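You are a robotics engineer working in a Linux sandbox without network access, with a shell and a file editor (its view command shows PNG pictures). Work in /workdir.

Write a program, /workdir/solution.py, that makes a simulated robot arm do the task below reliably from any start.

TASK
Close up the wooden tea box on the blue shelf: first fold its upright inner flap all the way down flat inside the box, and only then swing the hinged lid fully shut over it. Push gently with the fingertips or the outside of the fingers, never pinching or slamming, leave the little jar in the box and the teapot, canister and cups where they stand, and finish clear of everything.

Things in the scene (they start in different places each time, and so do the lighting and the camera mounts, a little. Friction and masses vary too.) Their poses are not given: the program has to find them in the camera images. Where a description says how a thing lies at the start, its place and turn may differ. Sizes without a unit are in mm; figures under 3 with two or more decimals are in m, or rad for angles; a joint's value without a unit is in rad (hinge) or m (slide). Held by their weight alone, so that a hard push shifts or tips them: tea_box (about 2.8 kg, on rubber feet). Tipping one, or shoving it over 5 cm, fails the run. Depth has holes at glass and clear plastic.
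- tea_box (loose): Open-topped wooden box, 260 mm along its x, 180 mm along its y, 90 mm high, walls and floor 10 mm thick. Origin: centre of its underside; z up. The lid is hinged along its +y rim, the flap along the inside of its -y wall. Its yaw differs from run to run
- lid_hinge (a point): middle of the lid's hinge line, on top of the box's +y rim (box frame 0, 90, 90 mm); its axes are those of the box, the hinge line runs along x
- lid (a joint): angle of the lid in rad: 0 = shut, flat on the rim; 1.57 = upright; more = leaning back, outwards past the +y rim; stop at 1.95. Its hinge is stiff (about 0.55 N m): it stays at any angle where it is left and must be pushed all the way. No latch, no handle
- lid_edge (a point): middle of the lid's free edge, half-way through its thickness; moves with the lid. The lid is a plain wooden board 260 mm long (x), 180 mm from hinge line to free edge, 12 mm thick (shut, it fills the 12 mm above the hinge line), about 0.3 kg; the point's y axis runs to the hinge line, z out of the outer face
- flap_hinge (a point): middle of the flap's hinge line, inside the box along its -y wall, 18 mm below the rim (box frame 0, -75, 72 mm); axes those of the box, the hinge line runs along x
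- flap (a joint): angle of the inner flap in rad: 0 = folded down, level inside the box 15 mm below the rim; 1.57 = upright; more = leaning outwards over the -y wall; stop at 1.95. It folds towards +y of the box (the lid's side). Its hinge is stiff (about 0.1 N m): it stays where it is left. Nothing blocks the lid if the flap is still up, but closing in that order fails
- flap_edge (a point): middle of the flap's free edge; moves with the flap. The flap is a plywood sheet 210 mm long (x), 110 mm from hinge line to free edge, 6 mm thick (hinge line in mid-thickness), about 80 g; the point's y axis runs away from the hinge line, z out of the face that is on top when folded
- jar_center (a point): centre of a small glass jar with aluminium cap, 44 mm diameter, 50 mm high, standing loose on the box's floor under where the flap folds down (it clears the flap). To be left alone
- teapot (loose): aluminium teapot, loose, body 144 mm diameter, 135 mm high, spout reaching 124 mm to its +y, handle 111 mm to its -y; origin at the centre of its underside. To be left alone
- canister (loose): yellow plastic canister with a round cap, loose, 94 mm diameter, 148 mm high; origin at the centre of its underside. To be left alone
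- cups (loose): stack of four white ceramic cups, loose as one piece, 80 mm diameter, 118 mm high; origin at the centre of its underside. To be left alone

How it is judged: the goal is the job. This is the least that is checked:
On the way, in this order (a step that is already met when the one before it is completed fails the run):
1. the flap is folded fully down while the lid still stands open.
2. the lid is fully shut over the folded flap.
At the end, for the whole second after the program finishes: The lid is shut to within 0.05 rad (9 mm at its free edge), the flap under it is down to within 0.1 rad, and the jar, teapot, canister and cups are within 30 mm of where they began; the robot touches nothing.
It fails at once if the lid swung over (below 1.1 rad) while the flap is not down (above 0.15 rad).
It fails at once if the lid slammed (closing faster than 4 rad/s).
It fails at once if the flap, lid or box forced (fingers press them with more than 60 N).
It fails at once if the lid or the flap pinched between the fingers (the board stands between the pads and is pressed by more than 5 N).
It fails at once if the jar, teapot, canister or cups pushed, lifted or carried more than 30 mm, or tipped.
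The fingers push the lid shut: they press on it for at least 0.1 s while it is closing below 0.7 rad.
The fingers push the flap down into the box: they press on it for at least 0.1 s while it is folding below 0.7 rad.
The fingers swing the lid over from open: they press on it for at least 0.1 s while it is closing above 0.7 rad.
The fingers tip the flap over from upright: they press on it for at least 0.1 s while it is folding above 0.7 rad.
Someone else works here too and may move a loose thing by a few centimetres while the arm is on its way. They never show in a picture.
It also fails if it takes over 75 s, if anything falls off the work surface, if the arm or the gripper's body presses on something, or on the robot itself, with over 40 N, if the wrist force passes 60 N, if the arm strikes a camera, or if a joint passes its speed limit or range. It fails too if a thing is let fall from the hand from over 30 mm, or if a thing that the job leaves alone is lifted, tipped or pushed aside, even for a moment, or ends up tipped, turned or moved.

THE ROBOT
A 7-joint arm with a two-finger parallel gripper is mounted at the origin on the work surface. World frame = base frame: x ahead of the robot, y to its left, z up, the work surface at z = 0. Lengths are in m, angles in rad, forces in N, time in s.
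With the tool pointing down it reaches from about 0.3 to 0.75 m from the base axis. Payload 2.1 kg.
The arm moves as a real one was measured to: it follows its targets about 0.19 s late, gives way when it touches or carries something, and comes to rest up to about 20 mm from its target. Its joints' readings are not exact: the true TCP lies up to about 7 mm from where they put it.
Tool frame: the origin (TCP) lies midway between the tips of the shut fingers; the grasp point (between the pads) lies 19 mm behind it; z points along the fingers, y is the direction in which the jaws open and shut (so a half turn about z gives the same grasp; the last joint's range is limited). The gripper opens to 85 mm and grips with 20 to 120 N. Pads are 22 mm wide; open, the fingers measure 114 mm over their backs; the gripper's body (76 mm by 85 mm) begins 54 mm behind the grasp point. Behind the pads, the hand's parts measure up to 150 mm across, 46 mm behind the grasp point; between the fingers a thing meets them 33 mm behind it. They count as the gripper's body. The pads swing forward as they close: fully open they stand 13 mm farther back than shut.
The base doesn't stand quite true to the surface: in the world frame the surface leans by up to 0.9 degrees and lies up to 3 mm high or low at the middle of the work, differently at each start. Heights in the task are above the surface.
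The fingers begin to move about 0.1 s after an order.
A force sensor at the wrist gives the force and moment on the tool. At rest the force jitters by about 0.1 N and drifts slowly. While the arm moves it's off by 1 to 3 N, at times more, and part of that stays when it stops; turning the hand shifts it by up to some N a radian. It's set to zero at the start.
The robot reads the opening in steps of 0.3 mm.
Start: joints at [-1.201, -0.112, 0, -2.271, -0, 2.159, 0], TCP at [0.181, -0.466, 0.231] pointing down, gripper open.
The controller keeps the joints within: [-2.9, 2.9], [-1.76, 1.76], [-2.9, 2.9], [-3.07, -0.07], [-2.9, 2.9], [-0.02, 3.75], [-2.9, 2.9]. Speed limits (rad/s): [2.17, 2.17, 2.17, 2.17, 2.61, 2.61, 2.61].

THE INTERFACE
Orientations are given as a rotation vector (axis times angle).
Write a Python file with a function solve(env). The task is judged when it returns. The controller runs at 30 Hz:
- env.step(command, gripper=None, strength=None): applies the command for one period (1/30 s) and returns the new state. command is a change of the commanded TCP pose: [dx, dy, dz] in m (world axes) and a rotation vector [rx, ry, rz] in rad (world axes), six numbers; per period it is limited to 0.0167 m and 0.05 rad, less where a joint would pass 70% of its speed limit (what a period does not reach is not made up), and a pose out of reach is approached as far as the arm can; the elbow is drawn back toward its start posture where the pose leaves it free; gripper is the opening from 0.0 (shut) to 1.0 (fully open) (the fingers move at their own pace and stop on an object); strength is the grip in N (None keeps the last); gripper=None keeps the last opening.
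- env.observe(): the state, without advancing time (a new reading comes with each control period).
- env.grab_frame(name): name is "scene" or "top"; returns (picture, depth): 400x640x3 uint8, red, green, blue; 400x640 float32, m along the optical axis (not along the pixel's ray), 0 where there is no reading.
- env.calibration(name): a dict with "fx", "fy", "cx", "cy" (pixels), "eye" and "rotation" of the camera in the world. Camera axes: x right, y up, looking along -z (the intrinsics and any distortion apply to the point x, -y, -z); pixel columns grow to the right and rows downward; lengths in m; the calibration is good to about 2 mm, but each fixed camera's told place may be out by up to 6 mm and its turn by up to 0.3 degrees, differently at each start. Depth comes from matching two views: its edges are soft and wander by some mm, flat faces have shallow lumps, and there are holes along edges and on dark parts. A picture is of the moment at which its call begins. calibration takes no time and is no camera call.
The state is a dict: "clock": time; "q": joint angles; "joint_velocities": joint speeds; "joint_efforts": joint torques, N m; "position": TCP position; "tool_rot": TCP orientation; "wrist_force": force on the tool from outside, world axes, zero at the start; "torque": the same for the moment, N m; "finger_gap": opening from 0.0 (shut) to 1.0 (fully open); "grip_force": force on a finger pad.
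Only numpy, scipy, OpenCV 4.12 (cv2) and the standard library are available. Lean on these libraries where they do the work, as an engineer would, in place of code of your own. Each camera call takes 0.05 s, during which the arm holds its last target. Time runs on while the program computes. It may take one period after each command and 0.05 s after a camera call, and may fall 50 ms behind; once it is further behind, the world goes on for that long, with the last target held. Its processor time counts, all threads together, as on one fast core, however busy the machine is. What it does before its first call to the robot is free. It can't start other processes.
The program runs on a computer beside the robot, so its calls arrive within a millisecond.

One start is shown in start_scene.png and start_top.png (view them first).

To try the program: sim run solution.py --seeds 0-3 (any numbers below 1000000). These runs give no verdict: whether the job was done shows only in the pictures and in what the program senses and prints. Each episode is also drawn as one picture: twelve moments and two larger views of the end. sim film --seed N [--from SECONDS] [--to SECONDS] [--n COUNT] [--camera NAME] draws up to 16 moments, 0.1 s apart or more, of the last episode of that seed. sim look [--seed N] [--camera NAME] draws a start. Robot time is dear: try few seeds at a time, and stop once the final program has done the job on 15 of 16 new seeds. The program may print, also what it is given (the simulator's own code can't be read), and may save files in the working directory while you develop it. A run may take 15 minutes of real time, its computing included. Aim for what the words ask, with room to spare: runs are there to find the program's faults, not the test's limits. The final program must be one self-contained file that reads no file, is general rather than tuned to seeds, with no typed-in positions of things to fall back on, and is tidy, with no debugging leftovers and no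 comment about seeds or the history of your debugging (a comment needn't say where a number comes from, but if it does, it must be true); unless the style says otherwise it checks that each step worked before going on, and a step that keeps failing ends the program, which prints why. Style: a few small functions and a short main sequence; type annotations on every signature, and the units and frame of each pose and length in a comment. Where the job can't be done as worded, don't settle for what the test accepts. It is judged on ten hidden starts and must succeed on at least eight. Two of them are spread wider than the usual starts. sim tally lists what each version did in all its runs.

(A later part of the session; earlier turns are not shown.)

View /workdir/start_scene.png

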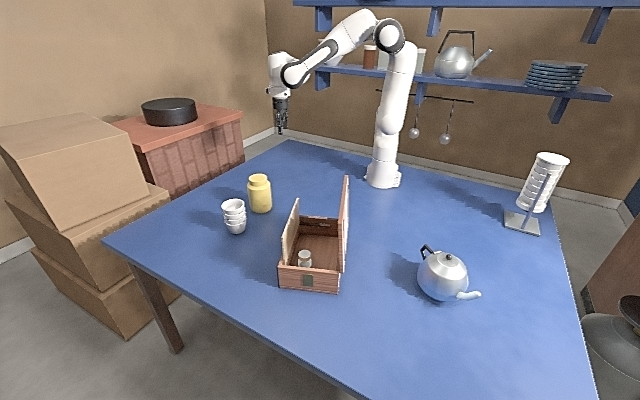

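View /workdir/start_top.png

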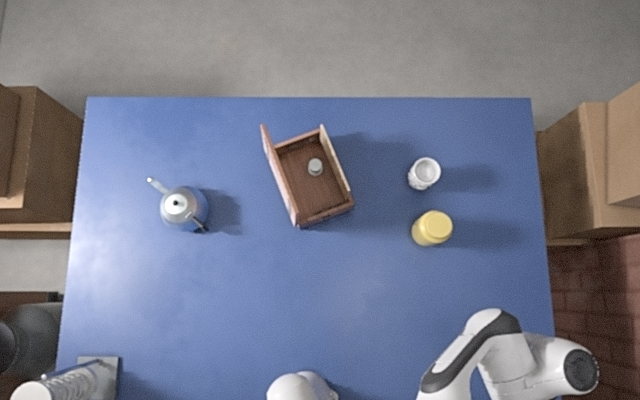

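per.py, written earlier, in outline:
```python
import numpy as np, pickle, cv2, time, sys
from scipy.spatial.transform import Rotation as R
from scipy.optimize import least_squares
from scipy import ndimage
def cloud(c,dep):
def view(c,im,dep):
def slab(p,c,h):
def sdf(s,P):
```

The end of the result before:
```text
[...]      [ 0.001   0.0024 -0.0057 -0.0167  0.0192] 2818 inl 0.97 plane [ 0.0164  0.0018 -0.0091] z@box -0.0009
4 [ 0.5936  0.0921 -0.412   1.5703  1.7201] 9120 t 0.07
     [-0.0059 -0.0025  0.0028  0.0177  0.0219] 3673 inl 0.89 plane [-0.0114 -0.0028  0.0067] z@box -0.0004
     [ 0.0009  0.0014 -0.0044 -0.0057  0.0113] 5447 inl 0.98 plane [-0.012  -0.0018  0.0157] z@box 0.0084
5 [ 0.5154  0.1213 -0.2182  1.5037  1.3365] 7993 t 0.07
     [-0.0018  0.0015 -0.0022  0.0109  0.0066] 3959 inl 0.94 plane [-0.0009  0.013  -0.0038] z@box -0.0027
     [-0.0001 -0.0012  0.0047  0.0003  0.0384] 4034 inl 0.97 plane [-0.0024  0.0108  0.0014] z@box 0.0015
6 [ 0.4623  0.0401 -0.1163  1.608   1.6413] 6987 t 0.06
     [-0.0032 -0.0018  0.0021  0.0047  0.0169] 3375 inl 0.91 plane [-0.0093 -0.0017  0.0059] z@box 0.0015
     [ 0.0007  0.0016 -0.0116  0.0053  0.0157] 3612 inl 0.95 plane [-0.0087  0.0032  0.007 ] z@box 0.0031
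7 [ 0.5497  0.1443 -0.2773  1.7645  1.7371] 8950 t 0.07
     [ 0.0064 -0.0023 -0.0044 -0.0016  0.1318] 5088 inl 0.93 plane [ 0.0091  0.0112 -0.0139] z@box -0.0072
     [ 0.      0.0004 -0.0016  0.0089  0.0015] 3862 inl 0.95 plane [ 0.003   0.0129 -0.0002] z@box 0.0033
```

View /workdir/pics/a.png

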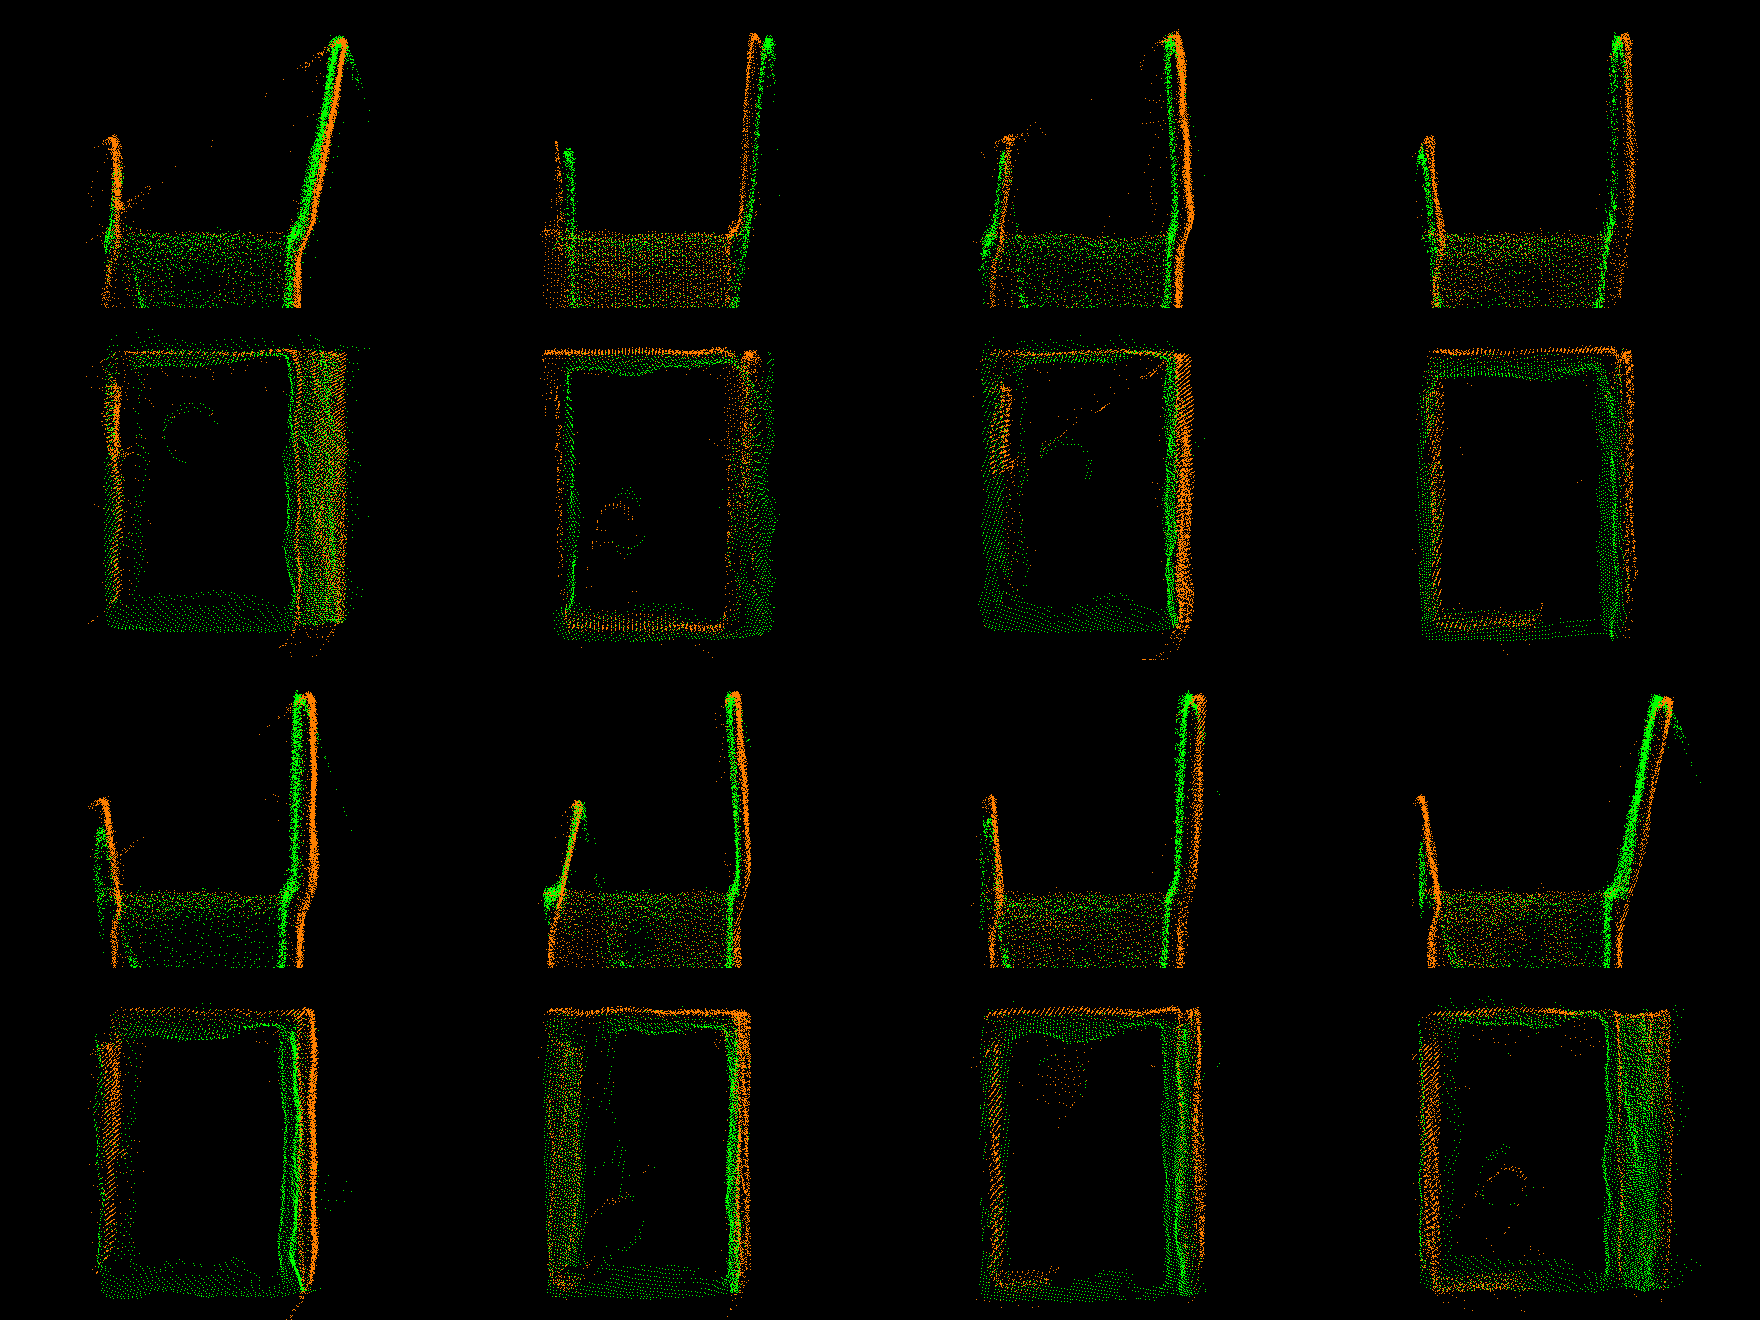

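```bash
cd /workdir; cat > chk.py <<'E'
from per import *
np.set_printoptions(precision=3,suppress=True,linewidth=150)
for i in range(8):
    d=pickle.load(open(f"data/s{i}.pkl","rb"))
    V=[view(d[n]['cal'],*d[n]['fr'][0]) for n in ('top','scene')]
    s,k=fit(np.vstack([v[0] for v in V]))
    for n in ('top','scene'):
        im,dep=d[n]['fr'][0]; P=cloud(d[n]['cal'],dep)[dep>0]; C=im[dep>0].astype(float); r=C[:,0]/(C[:,2]+1)
        e=sdf(s,P); p=(P-[s[0],s[1],0])@R.from_euler('z',s[2]).as_matrix()
        on=(abs(e)<.006)&(P[:,2]>.03); fl=on&(p[:,1]<0)&(p[:,2]>.11)
        rob=(np.hypot(P[:,0],P[:,1])<.12)&(P[:,2]>.05)
        ob=(e>.04)&(p[:,2]>.1)&(p[:,2]<.16)&(p[:,1]<0)
        print(i,n,'wood',np.percentile(r[on],[10,50]),'flap',np.percentile(r[fl],[25,50,75]),'robot',np.percentile(r[rob],[50,95]),'clear',np.hypot(p[ob,0],p[ob,1]+.14).min().round(3))
def fk(q):
    a=[0,0,0,.0825,-.0825,0,.088];dd=[.333,0,.316,0,.384,0,0];al=np.array([0,-1,1,1,-1,1,1])*np.pi/2
    T=np.eye(4)
    for i in range(7):
        c,s,ca,sa=np.cos(q[i]),np.sin(q[i]),np.cos(al[i]),np.sin(al[i])
        T=T@np.array([[c,-s,0,a[i]],[s*ca,c*ca,-sa,-sa*dd[i]],[s*sa,c*sa,ca,ca*dd[i]],[0,0,0,1]])
    return T
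q0=d['s']['q'];T=fk(q0); L=T[:3,:3].T@(d['s']['position']-T[:3,3]); Ro=R.from_matrix(T[:3,:3]).inv()*R.from_rotvec(d['s']['tool_rot']); print(L,Ro.as_rotvec())
def ik(p,M):
    def f(q):
        T=fk(q); return np.r_[T[:3,3]+T[:3,:3]@L-p,.3*(R.from_matrix(T[:3,:3])*Ro*M.inv()).as_rotvec(),.01*q[2]]
    r=least_squares(f,[0,0,0,-2,0,2,0]); return r.x,np.linalg.norm(r.fun[:6])
for bx,by,yaw in [(.64,.18,-.65),(.6,.15,-.5),(.64,.18,0),(.64,.18,.65),(.64,-.05,.65),(.42,-.05,-.65),(.42,0,.65)]:
  B=R.from_euler('z',yaw); print(bx,by,yaw)
  for tilt,lean,xo in((.26,0,0),(.17,.35,-.04)):
    for side,pt in ((1,[xo,.2,.33]),(1,[xo,-.055,.1]),(-1,[0,-.2,.33]),(-1,[0,0,.07])):
        M=B*R.from_euler('x',-side*(tilt if side>0 else .3))*R.from_euler('y',-lean)*R.from_matrix([[0,-1,0],[-1,0,0],[0,0,-1]])
        q,e=ik(B.apply(pt)+[bx,by,0],M); print('   ',tilt,lean,pt,q,round(e,3))
E
python3 chk.py
```

```text
0 top wood [1.27  1.742] flap [1.323 1.481 1.593] robot [0.986 1.006] clear 0.154
0 scene wood [1.261 1.426] flap [1.267 1.284 1.297] robot [1.    1.031] clear 0.051
1 top wood [1.148 1.366] flap [1.261 1.447 1.527] robot [0.995 1.   ] clear 0.163
1 scene wood [1.176 1.457] flap [1.287 1.429 1.473] robot [1.013 1.024] clear 0.172
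2 top wood [1.223 1.524] flap [1.343 1.372 1.396] robot [0.991 1.008] clear 0.18
2 scene wood [1.449 1.657] flap [1.317 1.366 1.506] robot [1.027 1.062] clear 0.071
3 top wood [1.084 1.384] flap [1.184 1.215 1.262] robot [0.995 1.007] clear 0.177
3 scene wood [1.119 1.24 ] flap [1.259 1.299 1.386] robot [1.008 1.069] clear 0.176
4 top wood [1.157 1.648] flap [1.193 1.201 1.212] robot [1.    1.021] clear 0.262
4 scene wood [1.205 1.409] flap [1.254 1.27  1.297] robot [1.019 1.047] clear 0.064
5 top wood [1.091 1.417] flap [1.202 1.259 1.3  ] robot [0.983 0.99 ] clear 0.286
5 scene wood [1.26  1.379] flap [1.292 1.32  1.338] robot [1.018 1.046] clear 0.157
6 top wood [1.176 1.432] flap [1.17  1.18  1.191] robot [0.983 1.007] clear 0.158
6 scene wood [1.239 1.343] flap [1.29  1.306 1.317] robot [1.033 1.103] clear 0.153
7 top wood [1.215 1.755] flap [1.333 1.392 1.443] robot [0.991 1.   ] clear 0.34
7 scene wood [1.085 1.25 ] flap [1.269 1.3   1.316] robot [1.008 1.033] clear 0.136
[ 0.   -0.    0.28] [ 0.  0. -0.]
0.64 0.18 -0.65
    0.26 0 [0, 0.2, 0.33] [ 0.492  0.963 -0.098 -0.467 -0.047  1.436  2.635] 0.102
    0.26 0 [0, -0.055, 0.1] [ 0.28   0.558 -0.    -1.663 -0.17   2.006  2.59 ] 0.0
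    0.26 0 [0, -0.2, 0.33] [-0.068 -0.26   0.    -2.229  0.293  2.118  2.018] 0.0
    0.26 0 [0, 0, 0.07] [ 0.245  0.474 -0.    -2.004  0.427  2.679  2.102] 0.0
    0.17 0.35 [-0.04, 0.2, 0.33] [ 0.653  0.982 -0.193 -0.465 -0.234  1.513  2.701] 0.04
    0.17 0.35 [-0.04, -0.055, 0.1] [ 0.392  0.347 -0.    -2.067 -0.568  2.367  3.004] 0.0
    0.17 0.35 [0, -0.2, 0.33] [ 0.041 -0.44  -0.    -2.51  -0.008  2.526  2.321] 0.0
    0.17 0.35 [0, 0, 0.07] [ 0.223  0.446  0.    -2.149 -0.721  3.013  3.195] 0.0
0.6 0.15 -0.5
    0.26 0 [0, 0.2, 0.33] [ 0.524  0.938 -0.094 -0.467 -0.08   1.316  2.509] 0.055
    0.26 0 [0, -0.055, 0.1] [ 0.249  0.425  0.    -1.887 -0.223  2.122  2.455] 0.0
    0.26 0 [0, -0.2, 0.33] [-0.183 -0.254 -0.    -2.207  0.318  2.028  1.757] 0.0
    0.26 0 [0, 0, 0.07] [ 0.205  0.383  0.    -2.137  0.512  2.664  1.835] 0.0
    0.17 0.35 [-0.04, 0.2, 0.33] [ 0.621  0.666 -0.    -0.965 -0.388  1.632  2.685] 0.0
    0.17 0.35 [-0.04, -0.055, 0.1] [ 0.324  0.204 -0.    -2.297 -0.663  2.518  2.907] 0.0
    0.17 0.35 [0, -0.2, 0.33] [-0.089 -0.479 -0.    -2.534  0.195  2.488  1.906] 0.0
    0.17 0.35 [0, 0, 0.07] [ 0.162  0.357  0.    -2.34  -0.592  3.156  2.88 ] 0.0
0.64 0.18 0
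    0.26 0 [0, 0.2, 0.33] [ 0.647  0.931 -0.078 -0.466 -0.161  1.304  2.126] 0.023
    0.26 0 [0, -0.055, 0.1] [ 0.277  0.544 -0.    -1.714 -0.303  2.163  2.029] 0.0
    0.26 0 [0, -0.2, 0.33] [-0.152  0.284 -0.    -1.523  0.302  1.752  1.356] 0.0
    0.26 0 [0, 0, 0.07] [ 0.192  0.552 -0.    -1.817  0.434  2.38   1.448] 0.0
    0.17 0.35 [-0.04, 0.2, 0.33] [ 0.68   0.33   0.    -1.519 -0.382  1.998  2.354] 0.0
    0.17 0.35 [-0.04, -0.055, 0.1] [ 0.23   0.282  0.    -2.238 -0.665  2.755  2.362] 0.0
    0.17 0.35 [0, -0.2, 0.33] [-0.134  0.012 -0.    -1.99   0.436  2.278  1.25 ] 0.0
    0.17 0.35 [0, 0, 0.07] [ 0.3    0.448 -0.    -2.114  0.831  2.918  1.142] 0.0
0.64 0.18 0.65
    0.26 0 [0, 0.2, 0.33] [ 0.686  0.185  0.    -1.661 -0.269  1.827  1.678] 0.0
    0.26 0 [0, -0.055, 0.1] [ 0.266  0.535  0.    -1.766 -0.349  2.37   1.429] 0.0
    0.26 0 [0, -0.2, 0.33] [-0.104  0.942  0.129 -0.466  0.141  1.318  0.94 ] 0.043
    0.26 0 [0, 0, 0.07] [ 0.182  0.675  0.    -1.568  0.308  2.084  0.93 ] 0.0
    0.17 0.35 [-0.04, 0.2, 0.33] [ 0.622 -0.195  0.    -2.23  -0.219  2.381  1.645] 0.0
    0.17 0.35 [-0.04, -0.055, 0.1] [ 0.177  0.345 -0.    -2.217  0.077  2.948  0.994] 0.0
    0.17 0.35 [0, -0.2, 0.33] [-0.128  0.67   0.    -0.986  0.458  1.696  0.797] 0.0
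    0.17 0.35 [0, 0, 0.07] [ 0.175  0.512 -0.    -1.927  0.738  2.498  0.562] 0.0
0.64 -0.05 0.65
    0.26 0 [0, 0.2, 0.33] [ 0.317 -0.168 -0.    -2.11  -0.272  2.014  1.346] 0.0
    0.26 0 [0, -0.055, 0.1] [-0.094  0.475 -0.    -1.889 -0.329  2.517  1.08 ] 0.0
    0.26 0 [0, -0.2, 0.33] [-0.374  0.95   0.128 -0.467  0.081  1.343  0.657] 0.075
    0.26 0 [0, 0, 0.07] [-0.155  0.67  -0.    -1.562  0.228  2.003  0.647] 0.0
    0.17 0.35 [-0.04, 0.2, 0.33] [ 0.166 -0.484 -0.    -2.51   0.028  2.413  1.039] 0.0
    0.17 0.35 [-0.04, -0.055, 0.1] [-0.182  0.356 -0.    -2.158  0.511  2.837  0.245] 0.0
    0.17 0.35 [0, -0.2, 0.33] [-0.482  0.981  0.175 -0.463  0.317  1.444  0.647] 0.028
    0.17 0.35 [0, 0, 0.07] [-0.217  0.534 -0.    -1.859  0.631  2.298  0.307] 0.0
0.42 -0.05 -0.65
    0.26 0 [0, 0.2, 0.33] [ 0.277  0.152  0.    -1.665 -0.155  1.607  2.52 ] 0.0
    0.26 0 [0, -0.055, 0.1] [-0.131 -0.072  0.    -2.603 -0.327  2.373  2.343] 0.0
    0.26 0 [0, -0.2, 0.33] [-0.819 -0.591 -0.    -2.468  0.305  1.814  1.319] 0.0
    0.26 0 [0, 0, 0.07] [-0.165 -0.033  0.    -2.721  0.726  2.737  1.391] 0.0
    0.17 0.35 [-0.04, 0.2, 0.33] [ 0.434 -0.139  0.    -2.086 -0.416  1.938  2.778] 0.0
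    0.17 0.35 [-0.04, -0.055, 0.1] [-0.121 -0.33   0.    -2.956 -0.858  2.719  2.845] 0.0
    0.17 0.35 [0, -0.2, 0.33] [-0.815 -0.914  0.    -2.773  0.402  2.136  1.289] 0.0
    0.17 0.35 [0, 0, 0.07] [-0.322  0.009  0.    -2.963 -0.535  3.445  2.5  ] 0.0
0.42 0 0.65
    0.26 0 [0, 0.2, 0.33] [ 0.686 -0.716  0.    -2.555 -0.268  1.821  1.676] 0.0
    0.26 0 [0, -0.055, 0.1] [-0.063 -0.062  0.    -2.669 -0.509  2.731  1.314] 0.0
    0.26 0 [0, -0.2, 0.33] [-0.365  0.238 -0.    -1.545  0.157  1.527  0.543] 0.0
    0.26 0 [0, 0, 0.07] [-0.101  0.104 -0.    -2.469  0.306  2.341  0.581] 0.0
    0.17 0.35 [-0.04, 0.2, 0.33] [ 0.573 -1.249 -0.    -2.91  -0.147  2.021  1.504] 0.0
    0.17 0.35 [-0.04, -0.055, 0.1] [-0.061 -0.158  0.    -2.852  0.952  3.014 -0.099] 0.0
    0.17 0.35 [0, -0.2, 0.33] [-0.487  0.076  0.    -1.825  0.451  1.76   0.369] 0.0
    0.17 0.35 [0, 0, 0.07] [-0.167  0.018  0.    -2.641  0.849  2.515  0.072] 0.0
```

```bash
cd /workdir; cat > solution.py <<'E'
"""Close the tea box: fold the inner flap down, then swing the lid shut, with the shut fingertips.

Lengths are in m, angles in rad, forces in N, times in s. "World" is the robot's base frame.
"Box frame": origin at the centre of the box's underside, x along the hinges, +y to the lid's side, z up.
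"""
from dataclasses import dataclass, replace
from typing import Any

import cv2
import numpy as np
from scipy import ndimage
from scipy.optimize import least_squares
from scipy.spatial.transform import Rotation, Slerp

Array = np.ndarray
Pose = tuple[Array, Rotation]  # TCP position (m) and tool orientation, world

RATE = 30                # control periods per s
LAG = 6                  # control periods by which the arm trails its target
TRIM_GAIN = 0.05         # share of the tracking error added to the target in each period
TRAVEL_SPEED = 0.22      # m/s, mean, in free space
NEAR_SPEED = 0.07        # m/s, mean, beside the box
SWING_SPEED = 0.05       # m/s, mean, pushing a board round
SEAT_SPEED = 0.012       # m/s, mean, pressing a board onto its stop
TURN_SPEED = 0.6         # rad/s, mean, of the hand
BUMP_FORCE = 15.0        # N, change of wrist force that stops any move
SEAT_FORCE = 6.0         # N, rise of wrist force that shows a board to be on its stop
TRAVEL_HEIGHT = 0.325    # m, world z of the TCP, clears the upright lid
HOVER_RISE = 0.075       # m, world z, from where a push starts to where the hand waits above it
STANDOFF = 0.045         # m, from a board's outer face to the TCP where a push starts
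SEAT_RANGE = 0.022       # m, world z, searched either side of where the closed board should be
MOVED = 0.010            # m, world, shift of a push's start that calls for aiming again
PARK_TURN = 0.9          # rad about world z from the start pose; centres the last joint's range on the work
TIME_LIMIT = 75.0        # s
PUSH_TIME = 24.0         # s, allowed for one push from park to park
TRIES = 3
UP = np.array([0.0, 0.0, 1.0])


class StepFailed(Exception):
    """A step did not work and trying again did not help."""


@dataclass(frozen=True)
class Board:
    """A hinged board of the box, and how to push it."""
    name: str
    side: int                          # +1 if hinged on the box's +y side, -1 on its -y side
    hinge: tuple[float, float, float]  # m, box frame, middle of the hinge line
    size: tuple[float, float, float]   # m: along the hinge, hinge to free edge, thickness
    face: float                        # m, from the hinge line to the plane of the outer face
    radius: float                      # m, from the hinge line to where the fingertips push
    tilt: float                        # slope at which the hand leans back from the way it pushes
    closed: float                      # rad, largest measured angle that counts as closed

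    def axes(self, angle: float) -> Array:
        """Rows, box frame: along the hinge, towards the free edge, out of the outer face; angle in rad."""
        cos, sin = np.cos(angle), np.sin(angle)
        return np.array([[1, 0, 0], [0, -self.side * cos, sin], [0, self.side * sin, cos]])


FLAP = Board("flap", -1, (0, -0.075, 0.072), (0.21, 0.11, 0.006), face=0.003, radius=0.080, tilt=0.35, closed=0.10)
LID = Board("lid", 1, (0, 0.090, 0.090), (0.26, 0.18, 0.012), face=0.012, radius=0.148, tilt=0.25, closed=0.05)


@dataclass(frozen=True)
class Box:
    """The tea box as measured."""
    origin: Array               # m, world
    yaw: float                  # rad about world z
    angles: dict[Board, float]  # rad, 0 = closed

    @property
    def axes(self) -> Array:
        """Rows: the box's axes in the world."""
        return Rotation.from_euler("z", self.yaw).as_matrix().T


# ---------------------------------------------------------------- seeing

def wood_points(env: Any, camera: str) -> tuple[Array, Array]:
    """Wood-coloured points (m: world x, y, height over the surface) and the surface (world z = [x, y, 1] @ it)."""
    picture, depth = env.grab_frame(camera)
    cal = env.calibration(camera)
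    row, col = np.nonzero(depth)
    rays = np.c_[(col - cal["cx"]) / cal["fx"], (cal["cy"] - row) / cal["fy"], -np.ones(len(row))]
    points = Rotation.from_rotvec(cal["rotation"]).apply(rays * depth[row, col, None]) + cal["eye"]  # m, world
    x, y, z = points.T
    red, _, blue = picture[row, col].astype(float).T
    in_reach = (x > 0.15) & (x < 0.9) & (abs(y) < 0.5) & (z > -0.04) & (z < 0.3)  # m, world
    shelf = points[in_reach & (z < 0.04) & (blue > 1.2 * red)][::20]
    if len(shelf) < 100:
        raise StepFailed(f"the {camera} camera does not see the shelf")
    surface = least_squares(lambda plane: shelf[:, :2] @ plane[:2] + plane[2] - shelf[:, 2],
                            np.zeros(3), loss="cauchy", f_scale=0.003).x
    wood = points[in_reach & (red > 1.09 * blue + 4)]
    wood[:, 2] -= wood[:, :2] @ surface[:2] + surface[2]
    return wood[wood[:, 2] > 0.02], surface


def scan(env: Any) -> tuple[Array, Array]:
    """A sample of the largest wooden thing that the two cameras see, and the surface; units as in wood_points."""
    clouds, surfaces = zip(*(wood_points(env, camera) for camera in ("top", "scene")))
    points = np.vstack(clouds)
    if len(points) < 500:
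        raise StepFailed("the cameras do not see the box")
    cells = ((points[:, :2] - points[:, :2].min(axis=0)) / 0.012).astype(int)  # 0.012 m squares, world x, y
    counts = np.zeros(cells.max(axis=0) + 1)
    np.add.at(counts, tuple(cells.T), 1)
    labels = ndimage.label(counts > 2, np.ones((3, 3)))[0][tuple(cells.T)]
    points = points[labels == 1 + np.bincount(labels)[1:].argmax()]
    return points[::1 + len(points) // 1500], np.mean(surfaces, axis=0)


def block_distance(points: Array, size: tuple[float, float, float]) -> Array:
    """Signed distance (m) from points (m, about the block's centre, its axes) to a block of that size (m)."""
    beyond = abs(points) - np.array(size) / 2
    return np.linalg.norm(np.maximum(beyond, 0), axis=1) + np.minimum(beyond.max(axis=1), 0)


def box_distance(box: Box, points: Array) -> Array:
    """Signed distance (m) from scanned points to the box with its two boards."""
    local = (points - box.origin * [1, 1, 0]) @ box.axes.T  # m, box frame
    distance = np.maximum(block_distance(local - 0.045 * UP, (0.26, 0.18, 0.09)),
                          -block_distance(local - 0.11 * UP, (0.24, 0.16, 0.2)))
    for board, angle in box.angles.items():
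        centre = [0, board.size[1] / 2, board.face - board.size[2] / 2]  # m from the hinge, board's axes
        on_board = (local - board.hinge) @ board.axes(angle).T - centre
        distance = np.minimum(distance, block_distance(on_board, board.size))
    return distance


def best_match(boxes: list[Box], points: Array) -> Box:
    """The candidate that lies closest to the scanned points."""
    return min(boxes, key=lambda box: np.minimum(abs(box_distance(box, points)), 0.02).mean())


def refine(guess: Box, points: Array, surface: Array, boards: tuple[Board, ...]) -> Box:
    """Fit the box's place and yaw, and the angles of the given boards, to the scanned points."""
    def build(state: Array) -> Box:
        x, y, yaw, *angles = state  # m, world; rad
        return Box(np.array([x, y, surface @ [x, y, 1]]), yaw, guess.angles | dict(zip(boards, angles)))

    for board in boards:
        guess = best_match([replace(guess, angles=guess.angles | {board: angle})
                            for angle in np.linspace(0, 1.95, 21)], points)
    state = [*guess.origin[:2], guess.yaw, *(guess.angles[board] for board in boards)]
    for scale in (0.015, 0.004):  # m, distance beyond which a point loses weight
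        state = least_squares(lambda trial: box_distance(build(trial), points), state,
                              loss="cauchy", f_scale=scale, ftol=1e-4, max_nfev=20).x
    return build(state)


def measure(env: Any, last: Box | None = None, boards: tuple[Board, ...] = (LID, FLAP)) -> Box:
    """Find the box, which may have been moved since it was last seen, and the angles of the given boards."""
    for _ in range(TRIES):
        points, surface = scan(env)
        centre, _, degrees = cv2.minAreaRect(points[points[:, 2] < 0.11, :2].astype(np.float32))
        middle = np.array([*centre, 0.0])  # m, world, middle of the walls' outline
        if last is None:
            guesses = [Box(middle, np.radians(degrees + turn), {LID: np.pi / 2, FLAP: np.pi / 2})
                       for turn in (-180, -90, 0, 90)]
        else:
            guesses = [last, replace(last, origin=middle)]
        box = best_match([refine(guess, points, surface, boards) for guess in guesses], points)
        share = np.mean(abs(box_distance(box, points)) < 0.010)
        if share > 0.8:
            return box
    raise StepFailed(f"only {share:.0%} of the wood seen fits the box's shape")


# ---------------------------------------------------------------- moving

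def tool_pose(state: dict[str, Any]) -> Pose:
    """The measured pose of the TCP (m, world)."""
    return np.array(state["position"]), Rotation.from_rotvec(state["tool_rot"])


def move(env: Any, path: list[Pose], speed: float, force: float = BUMP_FORCE) -> bool:
    """Go through the poses at a mean speed (m/s), fingers shut; stop, False, if the wrist feels the force (N)."""
    state = env.observe()
    rest = np.array(state["wrist_force"])  # N, world
    places, turns = zip(tool_pose(state), *path)
    places, turns = np.array(places), Rotation.concatenate(turns)
    legs = np.maximum(np.linalg.norm(np.diff(places, axis=0), axis=1) / speed,
                      (turns[1:] * turns[:-1].inv()).magnitude() / TURN_SPEED)
    knots = np.r_[0, np.cumsum(legs + 1e-6)]  # s
    ease = (1 - np.cos(np.linspace(0, np.pi, int(knots[-1] * RATE) + LAG))) / 2
    times = knots[-1] * np.r_[ease, np.ones(2 * LAG)]
    places = np.column_stack([np.interp(times, knots, axis) for axis in places.T])
    turns = Slerp(knots, turns)(times)
    for now in range(1, len(times)):
        due = max(now - 1 - LAG, 0)
        place, turn = tool_pose(state)
        ahead = np.r_[places[now] - places[now - 1], (turns[now] * turns[now - 1].inv()).as_rotvec()]
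        error = np.r_[places[due] - place, (turns[due] * turn.inv()).as_rotvec()]
        state = env.step(ahead + TRIM_GAIN * error, gripper=0.0)
        if np.linalg.norm(state["wrist_force"] - rest) > force:
            return False
    return True


def travel(env: Any, goal: Pose) -> None:
    """Rise, cross above everything on the shelf and come down to the goal (m, world)."""
    path = [(np.r_[place[:2], max(place[2], TRAVEL_HEIGHT)], turn) for place, turn in (tool_pose(env.observe()), goal)]
    if not move(env, path + [goal], TRAVEL_SPEED):
        raise StepFailed("the hand met something on its way")


def push_pose(env: Any, box: Box, board: Board, angle: float, standoff: float = 0.0, rise: float = 0.0) -> Pose:
    """The TCP on the board's outer face at the angle (rad), moved off it by standoff (m) and up by rise (m, world)."""
    along, across, _ = box.axes
    local = board.hinge + np.array([0, board.radius, board.face + standoff]) @ board.axes(angle)  # m, box frame
    place = box.origin + local @ box.axes + rise * UP  # m, world
    # Far from the base the hand also leans towards it, to keep the wrist in reach, but never over the board.
    reach = np.linalg.norm(place[:2])  # m from the base axis
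    lean = -np.interp(reach, [0.55, 0.8], [0.0, 0.55]) * np.r_[place[:2], 0] / reach
    back = max(board.tilt + board.side * lean @ across, 0.0)
    fingers = -(UP + (lean @ along) * along + back * board.side * across)
    # The jaws lie along the hinge, so both fingertips push side by side; of the two such turns take the nearer.
    jaws = along * np.copysign(1, tool_pose(env.observe())[1].apply([0, 1, 0]) @ along)
    turn = Rotation.align_vectors([fingers, jaws], [UP, [0, 1, 0]], weights=[np.inf, 1])[0]
    return place, turn


# ---------------------------------------------------------------- the job

def get_behind(env: Any, box: Box, board: Board) -> Box:
    """Lower the fingertips behind the board, looking before and after in case the box is moved."""
    angle = box.angles[board]
    for _ in range(TRIES):
        travel(env, push_pose(env, box, board, angle, STANDOFF, HOVER_RISE))
        box = measure(env, box, boards=())
        start = push_pose(env, box, board, angle, STANDOFF)
        arrived = move(env, [push_pose(env, box, board, angle, STANDOFF, HOVER_RISE), start], NEAR_SPEED)
        box = measure(env, box, boards=())
        if arrived and np.linalg.norm(push_pose(env, box, board, angle, STANDOFF)[0] - start[0]) < MOVED:
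            return box
    raise StepFailed(f"the fingers could not get behind the {board.name}")


def swing(env: Any, box: Box, board: Board) -> bool:
    """Push the board round its hinge, press it home and lift off; True if its stop was felt."""
    almost = np.arcsin(SEAT_RANGE / board.radius)  # rad
    arc = [push_pose(env, box, board, angle) for angle in np.linspace(max(box.angles[board], almost), almost, 20)]
    seated = (move(env, arc, SWING_SPEED)
              and not move(env, [push_pose(env, box, board, 0.0, rise=-SEAT_RANGE)], SEAT_SPEED, SEAT_FORCE))
    place, turn = tool_pose(env.observe())
    move(env, [(place - STANDOFF * turn.apply(UP), turn)], NEAR_SPEED, 2 * BUMP_FORCE)
    return seated


def close(env: Any, box: Box, board: Board, park: Pose) -> Box:
    """Close one board, and confirm it by touch and, from the park pose (m, world), by sight."""
    for _ in range(TRIES):
        if env.observe()["clock"] > TIME_LIMIT - PUSH_TIME:
            raise StepFailed(f"no time is left to push the {board.name}")
        box = get_behind(env, box, board)
        seated = swing(env, box, board)
        travel(env, park)
        box = measure(env, box)
        print(f"{board.name}: seen at {box.angles[board]:.3f} rad, stop {'felt' if seated else 'not felt'}")
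        if seated and box.angles[board] < board.closed:
            return box
    raise StepFailed(f"the {board.name} was not confirmed closed after {TRIES} pushes")


def solve(env: Any) -> None:
    """Fold the flap, shut the lid and finish parked clear of everything."""
    place, turn = tool_pose(env.observe())
    park = np.r_[place[:2], TRAVEL_HEIGHT], Rotation.from_euler("z", PARK_TURN) * turn  # m, world; out of the view
    try:
        travel(env, park)
        box = measure(env)
        box = close(env, box, FLAP, park)
        close(env, box, LID, park)
        print("The tea box is closed.")
    except StepFailed as failure:
        print(f"Stopped: {failure}.")
E
cat > devtail.py <<'E'

# ---- development logging
import pickle as _pk
np.set_printoptions(precision=3,suppress=True,linewidth=170)
_measure,_move,_solve=measure,move,solve
class W:
    def __init__(s,e): s.e=e; s.log=[]; s.fr=[]
    def __getattr__(s,n): return getattr(s.e,n)
    def step(s,c,**k):
        st=s.e.step(c,**k); s.log.append(dict(st,cmd=c)); return st
    def grab_frame(s,n):
        f=s.e.grab_frame(n); s.fr.append((n,f)); return f
def measure(env,last=None,boards=(LID,FLAP)):
    t=env.observe()['clock']; b=_measure(env,last,boards)
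    print(f"{t:5.1f} SEE {b.origin} yaw {b.yaw:.3f} lid {b.angles[LID]:.3f} flap {b.angles[FLAP]:.3f} inl {np.mean(abs(box_distance(b,_pts[0]))<.01):.2f} dt {env.observe()['clock']-t:.2f}"); return b
_scan=scan; _pts=[None]
def scan(env):
    r=_scan(env); _pts[0]=r[0]; return r
def move(env,path,speed,force=BUMP_FORCE):
    s0=env.observe(); n=len(env.log); r=_move(env,path,speed,force); s=env.observe()
    F=max(np.linalg.norm(l['wrist_force']-s0['wrist_force']) for l in env.log[n:])
    print(f"{s['clock']:5.1f} mv v={speed} {r} at {s['position']} err {((s['position']-path[-1][0])*1000).round()} rot {(tool_pose(s)[1]*path[-1][1].inv()).magnitude():.3f} dF {F:.1f}"); return r
def solve(env):
    w=W(env); _solve(w); q=np.array([l['q'] for l in w.log]); print('qmin',q.min(0),'qmax',q.max(0))
    k="%.5f"%env.calibration('top')['eye'][0]; print('key',k)
    _pk.dump(dict(log=w.log,fr=w.fr,cal={n:env.calibration(n) for n in('top','scene')}),open(f"data/run_{k}.pkl","wb"))
E
python3 -c "import scipy,sys;print(scipy.__version__,sys.version)"; cat solution.py devtail.py > dev.py; sim run dev.py --seeds 0-1
```

```text
1.16.1 3.13.15 (main, Aug  5 2026, 12:25:43) [GCC 15.3.0]
seed 0: ran (41.47 s, 1.03 s of it while the program computed)
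  peaks (forces smoothed over 0.04 s; joint_speed as a share of its limit): {'wrist_N': 10.17, 'joint_speed': 0.32}
  printed:
      2.5 mv v=0.22 True at [ 0.181 -0.465  0.325] err [1. 1. 0.] rot 0.002 dF 3.5
      2.5 SEE [ 0.604 -0.017  0.006] yaw -0.497 lid 1.754 flap 1.614 inl 0.97 dt 0.52
      6.3 mv v=0.22 True at [ 0.549 -0.13   0.23 ] err [ 5. -2. -1.] rot 0.010 dF 5.1
      6.3 SEE [ 0.604 -0.016  0.006] yaw -0.493 lid 1.754 flap 1.614 inl 0.97 dt 0.17
      8.2 mv v=0.07 True at [ 0.542 -0.127  0.155] err [-3.  1. -1.] rot 0.001 dF 1.9
      8.2 SEE [ 0.602 -0.015  0.006] yaw -0.488 lid 1.754 flap 1.614 inl 0.96 dt 0.17
     12.0 mv v=0.05 True at [ 0.603 -0.013  0.103] err [-0.  1.  0.] rot 0.014 dF 2.5
     14.2 mv v=0.012 False at [ 0.605 -0.01   0.083] err [-0.  1. 24.] rot 0.006 dF 6.2
     15.4 mv v=0.07 True at [ 0.601 -0.024  0.122] err [ 8. -2. -2.] rot 0.022 dF 8.0
     19.7 mv v=0.22 True at [ 0.182 -0.467  0.324] err [ 1. -1. -1.] rot 0.004 dF 4.5
     19.7 SEE [ 0.604 -0.016  0.006] yaw -0.491 lid 1.752 flap 0.023 inl 0.96 dt 0.27
    flap: seen at 0.023 rad, stop felt
     24.1 mv v=0.22 True at [0.69  0.133 0.303] err [ 4. -3. -3.] rot 0.025 dF 4.4
     24.1 SEE [ 0.604 -0.016  0.006] yaw -0.481 lid 1.752 flap 0.023 inl 0.96 dt 0.21
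     26.1 mv v=0.07 True at [0.68  0.135 0.234] err [-3. -2.  2.] rot 0.015 dF 1.9
     26.1 SEE [ 0.605 -0.016  0.006] yaw -0.498 lid 1.752 flap 0.023 inl 0.97 dt 0.18
     32.4 mv v=0.05 True at [ 0.578 -0.064  0.13 ] err [-2. -0. -0.] rot 0.005 dF 6.3
     34.8 mv v=0.012 False at [ 0.578 -0.067  0.109] err [-0.  0. 23.] rot 0.011 dF 6.3
     36.0 mv v=0.07 True at [ 0.584 -0.059  0.147] err [ 5. -2. -6.] rot 0.023 dF 9.9
     39.9 mv v=0.22 True at [ 0.186 -0.468  0.323] err [ 5. -2. -2.] rot 0.028 dF 4.7
     39.9 SEE [ 0.605 -0.016  0.006] yaw -0.479 lid 0.002 flap 0.548 inl 1.00 dt 0.23
    lid: seen at 0.002 rad, stop felt
    The tea box is closed.
    qmin [-1.201 -0.449 -0.406 -2.366 -0.346  1.846 -1.755] qmax [ 0.207  0.364  0.448 -1.521  0.628  2.712  0.   ]
    key 0.29807
seed 1: ran (39.96 s, 1.02 s of it while the program computed)
  peaks (forces smoothed over 0.04 s; joint_speed as a share of its limit): {'wrist_N': 9.79, 'joint_speed': 0.43}
  printed:
      2.5 mv v=0.22 True at [ 0.181 -0.465  0.325] err [1. 1. 0.] rot 0.002 dF 3.5
      2.5 SEE [ 0.563 -0.001 -0.007] yaw 0.447 lid 1.636 flap 1.459 inl 0.93 dt 0.45
      6.5 mv v=0.22 True at [ 0.617 -0.104  0.224] err [ 5. -0. -1.] rot 0.022 dF 4.6
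      6.5 SEE [ 0.564 -0.002 -0.007] yaw 0.455 lid 1.636 flap 1.459 inl 0.97 dt 0.17
      8.4 mv v=0.07 True at [ 0.611 -0.104  0.149] err [-3.  1. -1.] rot 0.001 dF 1.8
      8.4 SEE [ 0.564 -0.003 -0.007] yaw 0.452 lid 1.636 flap 1.459 inl 0.97 dt 0.18
     11.8 mv v=0.05 True at [ 0.558 -0.     0.091] err [-5.  1.  1.] rot 0.007 dF 3.4
     13.9 mv v=0.012 False at [0.559 0.001 0.078] err [-3. -1. 32.] rot 0.012 dF 6.6
     15.1 mv v=0.07 True at [ 0.571 -0.012  0.113] err [ 7.  1. -7.] rot 0.018 dF 9.3
     19.3 mv v=0.22 True at [ 0.18  -0.465  0.323] err [-1.  1. -2.] rot 0.012 dF 4.1
     19.3 SEE [ 0.564 -0.002 -0.007] yaw 0.458 lid 1.633 flap 0.019 inl 0.97 dt 0.26
    flap: seen at 0.019 rad, stop felt
     23.4 mv v=0.22 True at [0.497 0.138 0.302] err [ 2. -0.  0.] rot 0.019 dF 4.4
     23.4 SEE [ 0.564 -0.001 -0.007] yaw 0.455 lid 1.633 flap 0.019 inl 0.97 dt 0.17
     25.2 mv v=0.07 True at [0.496 0.139 0.227] err [1. 0. 0.] rot 0.003 dF 1.8
     25.2 SEE [ 0.563 -0.001 -0.007] yaw 0.453 lid 1.633 flap 0.019 inl 0.97 dt 0.16
     31.2 mv v=0.05 True at [ 0.59  -0.053  0.118] err [ 3. -2.  1.] rot 0.006 dF 6.1
     33.1 mv v=0.012 False at [ 0.59  -0.054  0.106] err [ 2. -1. 33.] rot 0.005 dF 6.2
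     34.3 mv v=0.07 True at [ 0.582 -0.045  0.144] err [ 0. -1. -5.] rot 0.014 dF 9.1
     38.3 mv v=0.22 True at [ 0.183 -0.467  0.324] err [ 2. -1. -1.] rot 0.012 dF 4.1
     38.3 SEE [ 0.561  0.004 -0.007] yaw 0.451 lid -0.000 flap 0.361 inl 1.00 dt 0.28
    lid: seen at -0.000 rad, stop felt
    The tea box is closed.
    qmin [-1.201 -0.736 -0.62  -2.554 -0.437  1.683 -0.892] qmax [ 0.071  0.397  0.847 -1.622  0.291  2.666  1.635]
    key 0.29652
seed 0 drawn, picture: /workdir/pics/film_10_0.png
seed 1 drawn, picture: /workdir/pics/film_10_1.png
2 run
```

View /workdir/pics/film_10_0.png

```bash
cd /workdir; sim film --seed 1 --from 7 --to 34 --n 16 --camera scene
cat > tr.py <<'E'
import pickle,sys,numpy as np
np.set_printoptions(precision=1,suppress=True,linewidth=170)
d=pickle.load(open(f"data/run_{sys.argv[1]}.pkl","rb"))
for l in d['log'][::int(sys.argv[4])]:
    if float(sys.argv[2])<l['clock']<float(sys.argv[3]): print(round(l['clock'],2),l['position']*1000,l['wrist_force'],round(l['grip_force'],1),round(l['finger_gap'],3))
E
python3 tr.py 0.29652 8.3 15.2 5;echo; python3 tr.py 0.29652 25.2 34.4 6
```

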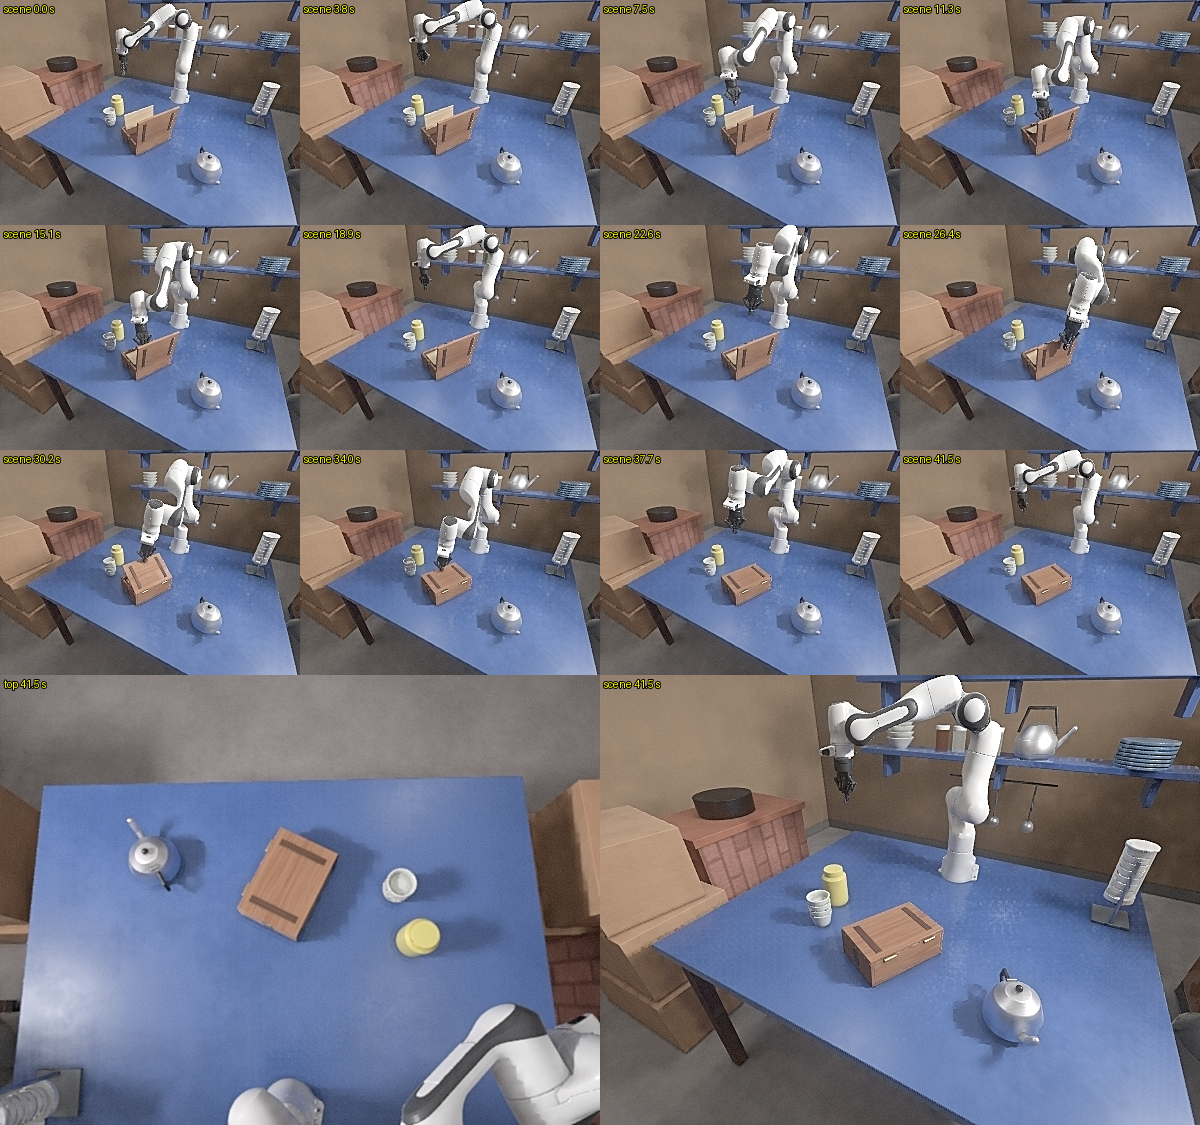

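```text
picture: /workdir/pics/part_0_1.png
8.32 [ 610.9 -103.8  149.5] [0.1 0.2 0.1] 0.0 0.0
8.67 [ 611.1 -103.7  149.3] [-0.1  0.2  0.1] 0.0 0.0
8.83 [ 611.2 -103.4  149.2] [ 0.  -0.1  0.2] 0.0 0.0
9.0 [ 611.5 -101.5  149.1] [-0.  -0.4 -0.4] 0.0 0.0
9.17 [612.2 -97.7 149.1] [-0.  -0.5 -0.1] 0.0 0.0
9.33 [611.9 -91.9 148. ] [ 0.  -0.3  0.2] 0.0 0.0
9.5 [609.7 -84.4 144.9] [ 0.  -1.   0.3] 1.0 0.0
9.67 [607.7 -78.4 143. ] [ 0.9 -2.   1.3] 0.7 0.0
9.83 [603.5 -69.6 142. ] [ 1.1 -1.9  0.8] 0.7 0.0
10.0 [597.1 -56.9 138.9] [ 2.1 -0.7 -1.1] 0.6 -0.0
10.17 [589.8 -44.4 134.9] [ 1.  -0.6  0.7] 0.5 -0.0
10.33 [582.4 -33.5 131.1] [ 1.9 -1.7 -0.3] 0.4 -0.0
10.5 [575.  -24.  126.5] [ 1.8 -0.9 -0.3] 0.4 -0.0
10.67 [568.  -15.8 120.8] [ 0.4 -0.6  0. ] 0.3 -0.0
10.83 [562.6  -9.7 115.3] [0.  0.5 0.3] 0.3 -0.0
11.0 [559.8  -5.8 109.9] [ 0.8 -1.1  0.2] 0.3 -0.0
11.17 [558.2  -3.4 105. ] [ 0.8 -0.6  0.1] 0.3 -0.0
11.33 [557.5  -1.8 100. ] [-0.   0.6  0.5] 0.3 0.0
11.5 [557.   -0.6  95.5] [-0.4 -0.1  0.1] 0.3 0.0
11.67 [557.2  -0.2  92.6] [-0.6 -0.4  0. ] 0.3 0.0
11.83 [557.9  -0.4  91.5] [-0.3  0.1  0.6] 0.3 0.0
12.0 [558.3  -0.6  91.1] [-0.  -0.3  0.1] 0.3 0.0
12.17 [558.4  -0.6  91. ] [-0.4 -0.   0.3] 0.3 0.0
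12.33 [558.3  -0.5  90.7] [-0.2 -0.3  0.5] 0.3 0.0
12.5 [558.3  -0.4  89.9] [-0.6  0.2  0.9] 0.3 0.0
12.67 [558.3  -0.2  88.6] [-0.3  0.2  1.1] 0.3 0.0
12.83 [558.4  -0.1  86.9] [-0.4  0.2  0.6] 0.3 0.0
13.0 [558.4   0.1  84.9] [-0.3 -0.3  0.9] 0.3 0.0
13.17 [558.6   0.3  82.7] [-0.5  0.6  1. ] 0.3 0.0
13.33 [558.7   0.4  80.2] [-0.1  0.4  0.5] 0.3 0.0
13.5 [558.8   0.5  77.9] [-1.5 -0.3  5.4] 3.0 0.0
13.67 [558.8   0.5  77.9] [-1.6 -0.1  5.1] 2.6 0.0
13.83 [558.8   0.5  77.8] [-1.7 -0.4  5.9] 3.0 0.0
14.0 [558.8   0.5  77.7] [-2.6 -0.4  8.3] 4.2 0.0
14.17 [558.8   0.5  77.7] [-2.6  0.   8.3] 4.1 0.0
14.33 [559.2   0.3  78. ] [-4.6  1.6  4.9] 2.5 0.0
14.5 [564.2  -3.6  81.4] [-0.8  1.5 -2.2] 0.0 0.0
14.67 [572.5 -10.2  90.9] [ 0.8 -0.3 -0.3] 0.0 0.0
14.83 [574.4 -12.7 103. ] [ 0.4 -0.1  0. ] 0.0 0.0
15.0 [572.7 -12.3 110.7] [ 0.7 -0.6  0.4] 0.0 0.0
15.17 [570.6 -11.9 114.3] [-0.  -0.3 -0.4] 0.0 0.0

25.42 [495.7 139.7 227.8] [-0.1  0.6  0.4] 0.0 0.0
25.62 [495.7 139.3 227.8] [0.3 0.7 0.2] 0.0 0.0
25.82 [496.3 137.6 228.2] [-0.2  0.8  0.2] 0.0 0.0
26.02 [497.5 134.6 228.6] [0.  0.5 0.5] 0.0 0.0
26.22 [499.4 130.2 228.6] [0.4 0.7 0.1] 0.0 0.0
26.42 [501.9 124.5 228.3] [-0.5  0.2 -0.1] 0.0 0.0
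26.62 [504.9 117.5 228.1] [ 0.   0.8 -0.5] 0.0 0.0
26.82 [508.3 108.6 228.3] [-0.6 -0.1  0.2] 0.0 0.0
27.02 [511.  102.  228.7] [-2.8  4.4  3. ] 2.2 0.0
27.22 [513.4  96.6 229.5] [-1.8  4.7  1.4] 2.1 -0.0
27.42 [519.7  83.1 230.2] [-1.5  4.2  1.5] 2.0 -0.0
27.62 [526.6  68.6 229.2] [-1.5  4.1  1.6] 1.8 0.0
27.82 [533.1  55.1 226.5] [-3.   3.1  1.4] 1.7 0.0
28.02 [539.5  41.6 222.2] [-2.3  3.5  0.7] 1.6 0.0
28.22 [546.   28.  215.9] [-3.   4.   0.3] 1.4 0.0
28.42 [553.5  15.  209.2] [-3.   2.4  0.1] 1.3 0.0
28.62 [561.8   3.2 203.3] [-3.3  2.5  0.4] 1.2 0.0
28.82 [569.3  -7.6 196.3] [-2.   3.1  0.7] 1.1 0.0
29.02 [575.7 -17.4 187.8] [-1.5  2.3  0.8] 1.0 0.0
29.22 [581.1 -25.9 178.1] [-3.1  2.8  0.5] 1.0 0.0
29.42 [584.4 -32.5 167.4] [-1.2  3.   1.3] 0.9 0.0
29.62 [586.5 -37.2 157. ] [-0.4  2.4  1.2] 0.9 -0.0
29.82 [588.  -40.8 147.8] [-0.7  2.8  1. ] 0.9 -0.0
30.02 [589.2 -43.7 139.7] [0.5 3.  1.6] 0.9 -0.0
30.22 [589.9 -46.8 132.9] [0.3 2.9 1.7] 0.9 -0.0
30.42 [590.1 -49.6 127. ] [1.1 2.7 1.5] 0.9 -0.0
30.62 [590.1 -51.4 122.5] [0.9 2.  2.7] 0.9 -0.0
30.82 [590.  -52.4 119.7] [0.9 1.8 2.1] 0.9 -0.0
31.02 [589.8 -52.8 118.6] [1.3 2.  1.9] 0.9 -0.0
31.22 [589.8 -52.8 118.5] [1.5 1.8 2.4] 0.9 -0.0
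31.42 [589.7 -52.7 118.5] [1.8 1.6 2.3] 0.9 -0.0
31.62 [589.7 -52.8 118.4] [1.7 1.7 2. ] 0.9 -0.0
31.82 [589.8 -52.8 117.9] [1.4 1.5 2.5] 0.9 -0.0
32.02 [589.8 -53.  116.5] [1.6 1.5 2.2] 0.9 -0.0
32.22 [589.9 -53.2 114.4] [1.4 1.1 2.2] 0.9 -0.0
32.42 [590.  -53.5 111.9] [1.8 1.6 2.2] 0.9 -0.0
32.62 [590.1 -53.7 109.1] [1.7 1.  2.1] 0.9 -0.0
32.82 [590.3 -53.9 106.2] [1.1 1.6 6.3] 3.2 -0.0
33.02 [590.3 -53.9 106.1] [0.  1.1 6.9] 3.1 -0.0
33.22 [590.4 -53.9 105.9] [-1.5  1.5 10.2] 4.9 -0.0
33.42 [590.4 -53.8 106. ] [-1.4  0.6  8.5] 4.1 -0.0
33.62 [590.3 -53.4 106.8] [ 0.3 -0.1  0.9] 0.2 -0.0
33.82 [588.6 -49.6 113. ] [ 0.7  0.6 -0.6] 0.0 0.0
34.02 [586.3 -46.7 130.5] [ 0.  -0.4  0.2] 0.0 0.0
34.22 [583.3 -45.3 142.3] [-0.7 -0.1  0.2] 0.0 0.0
```

View /workdir/pics/part_0_1.png

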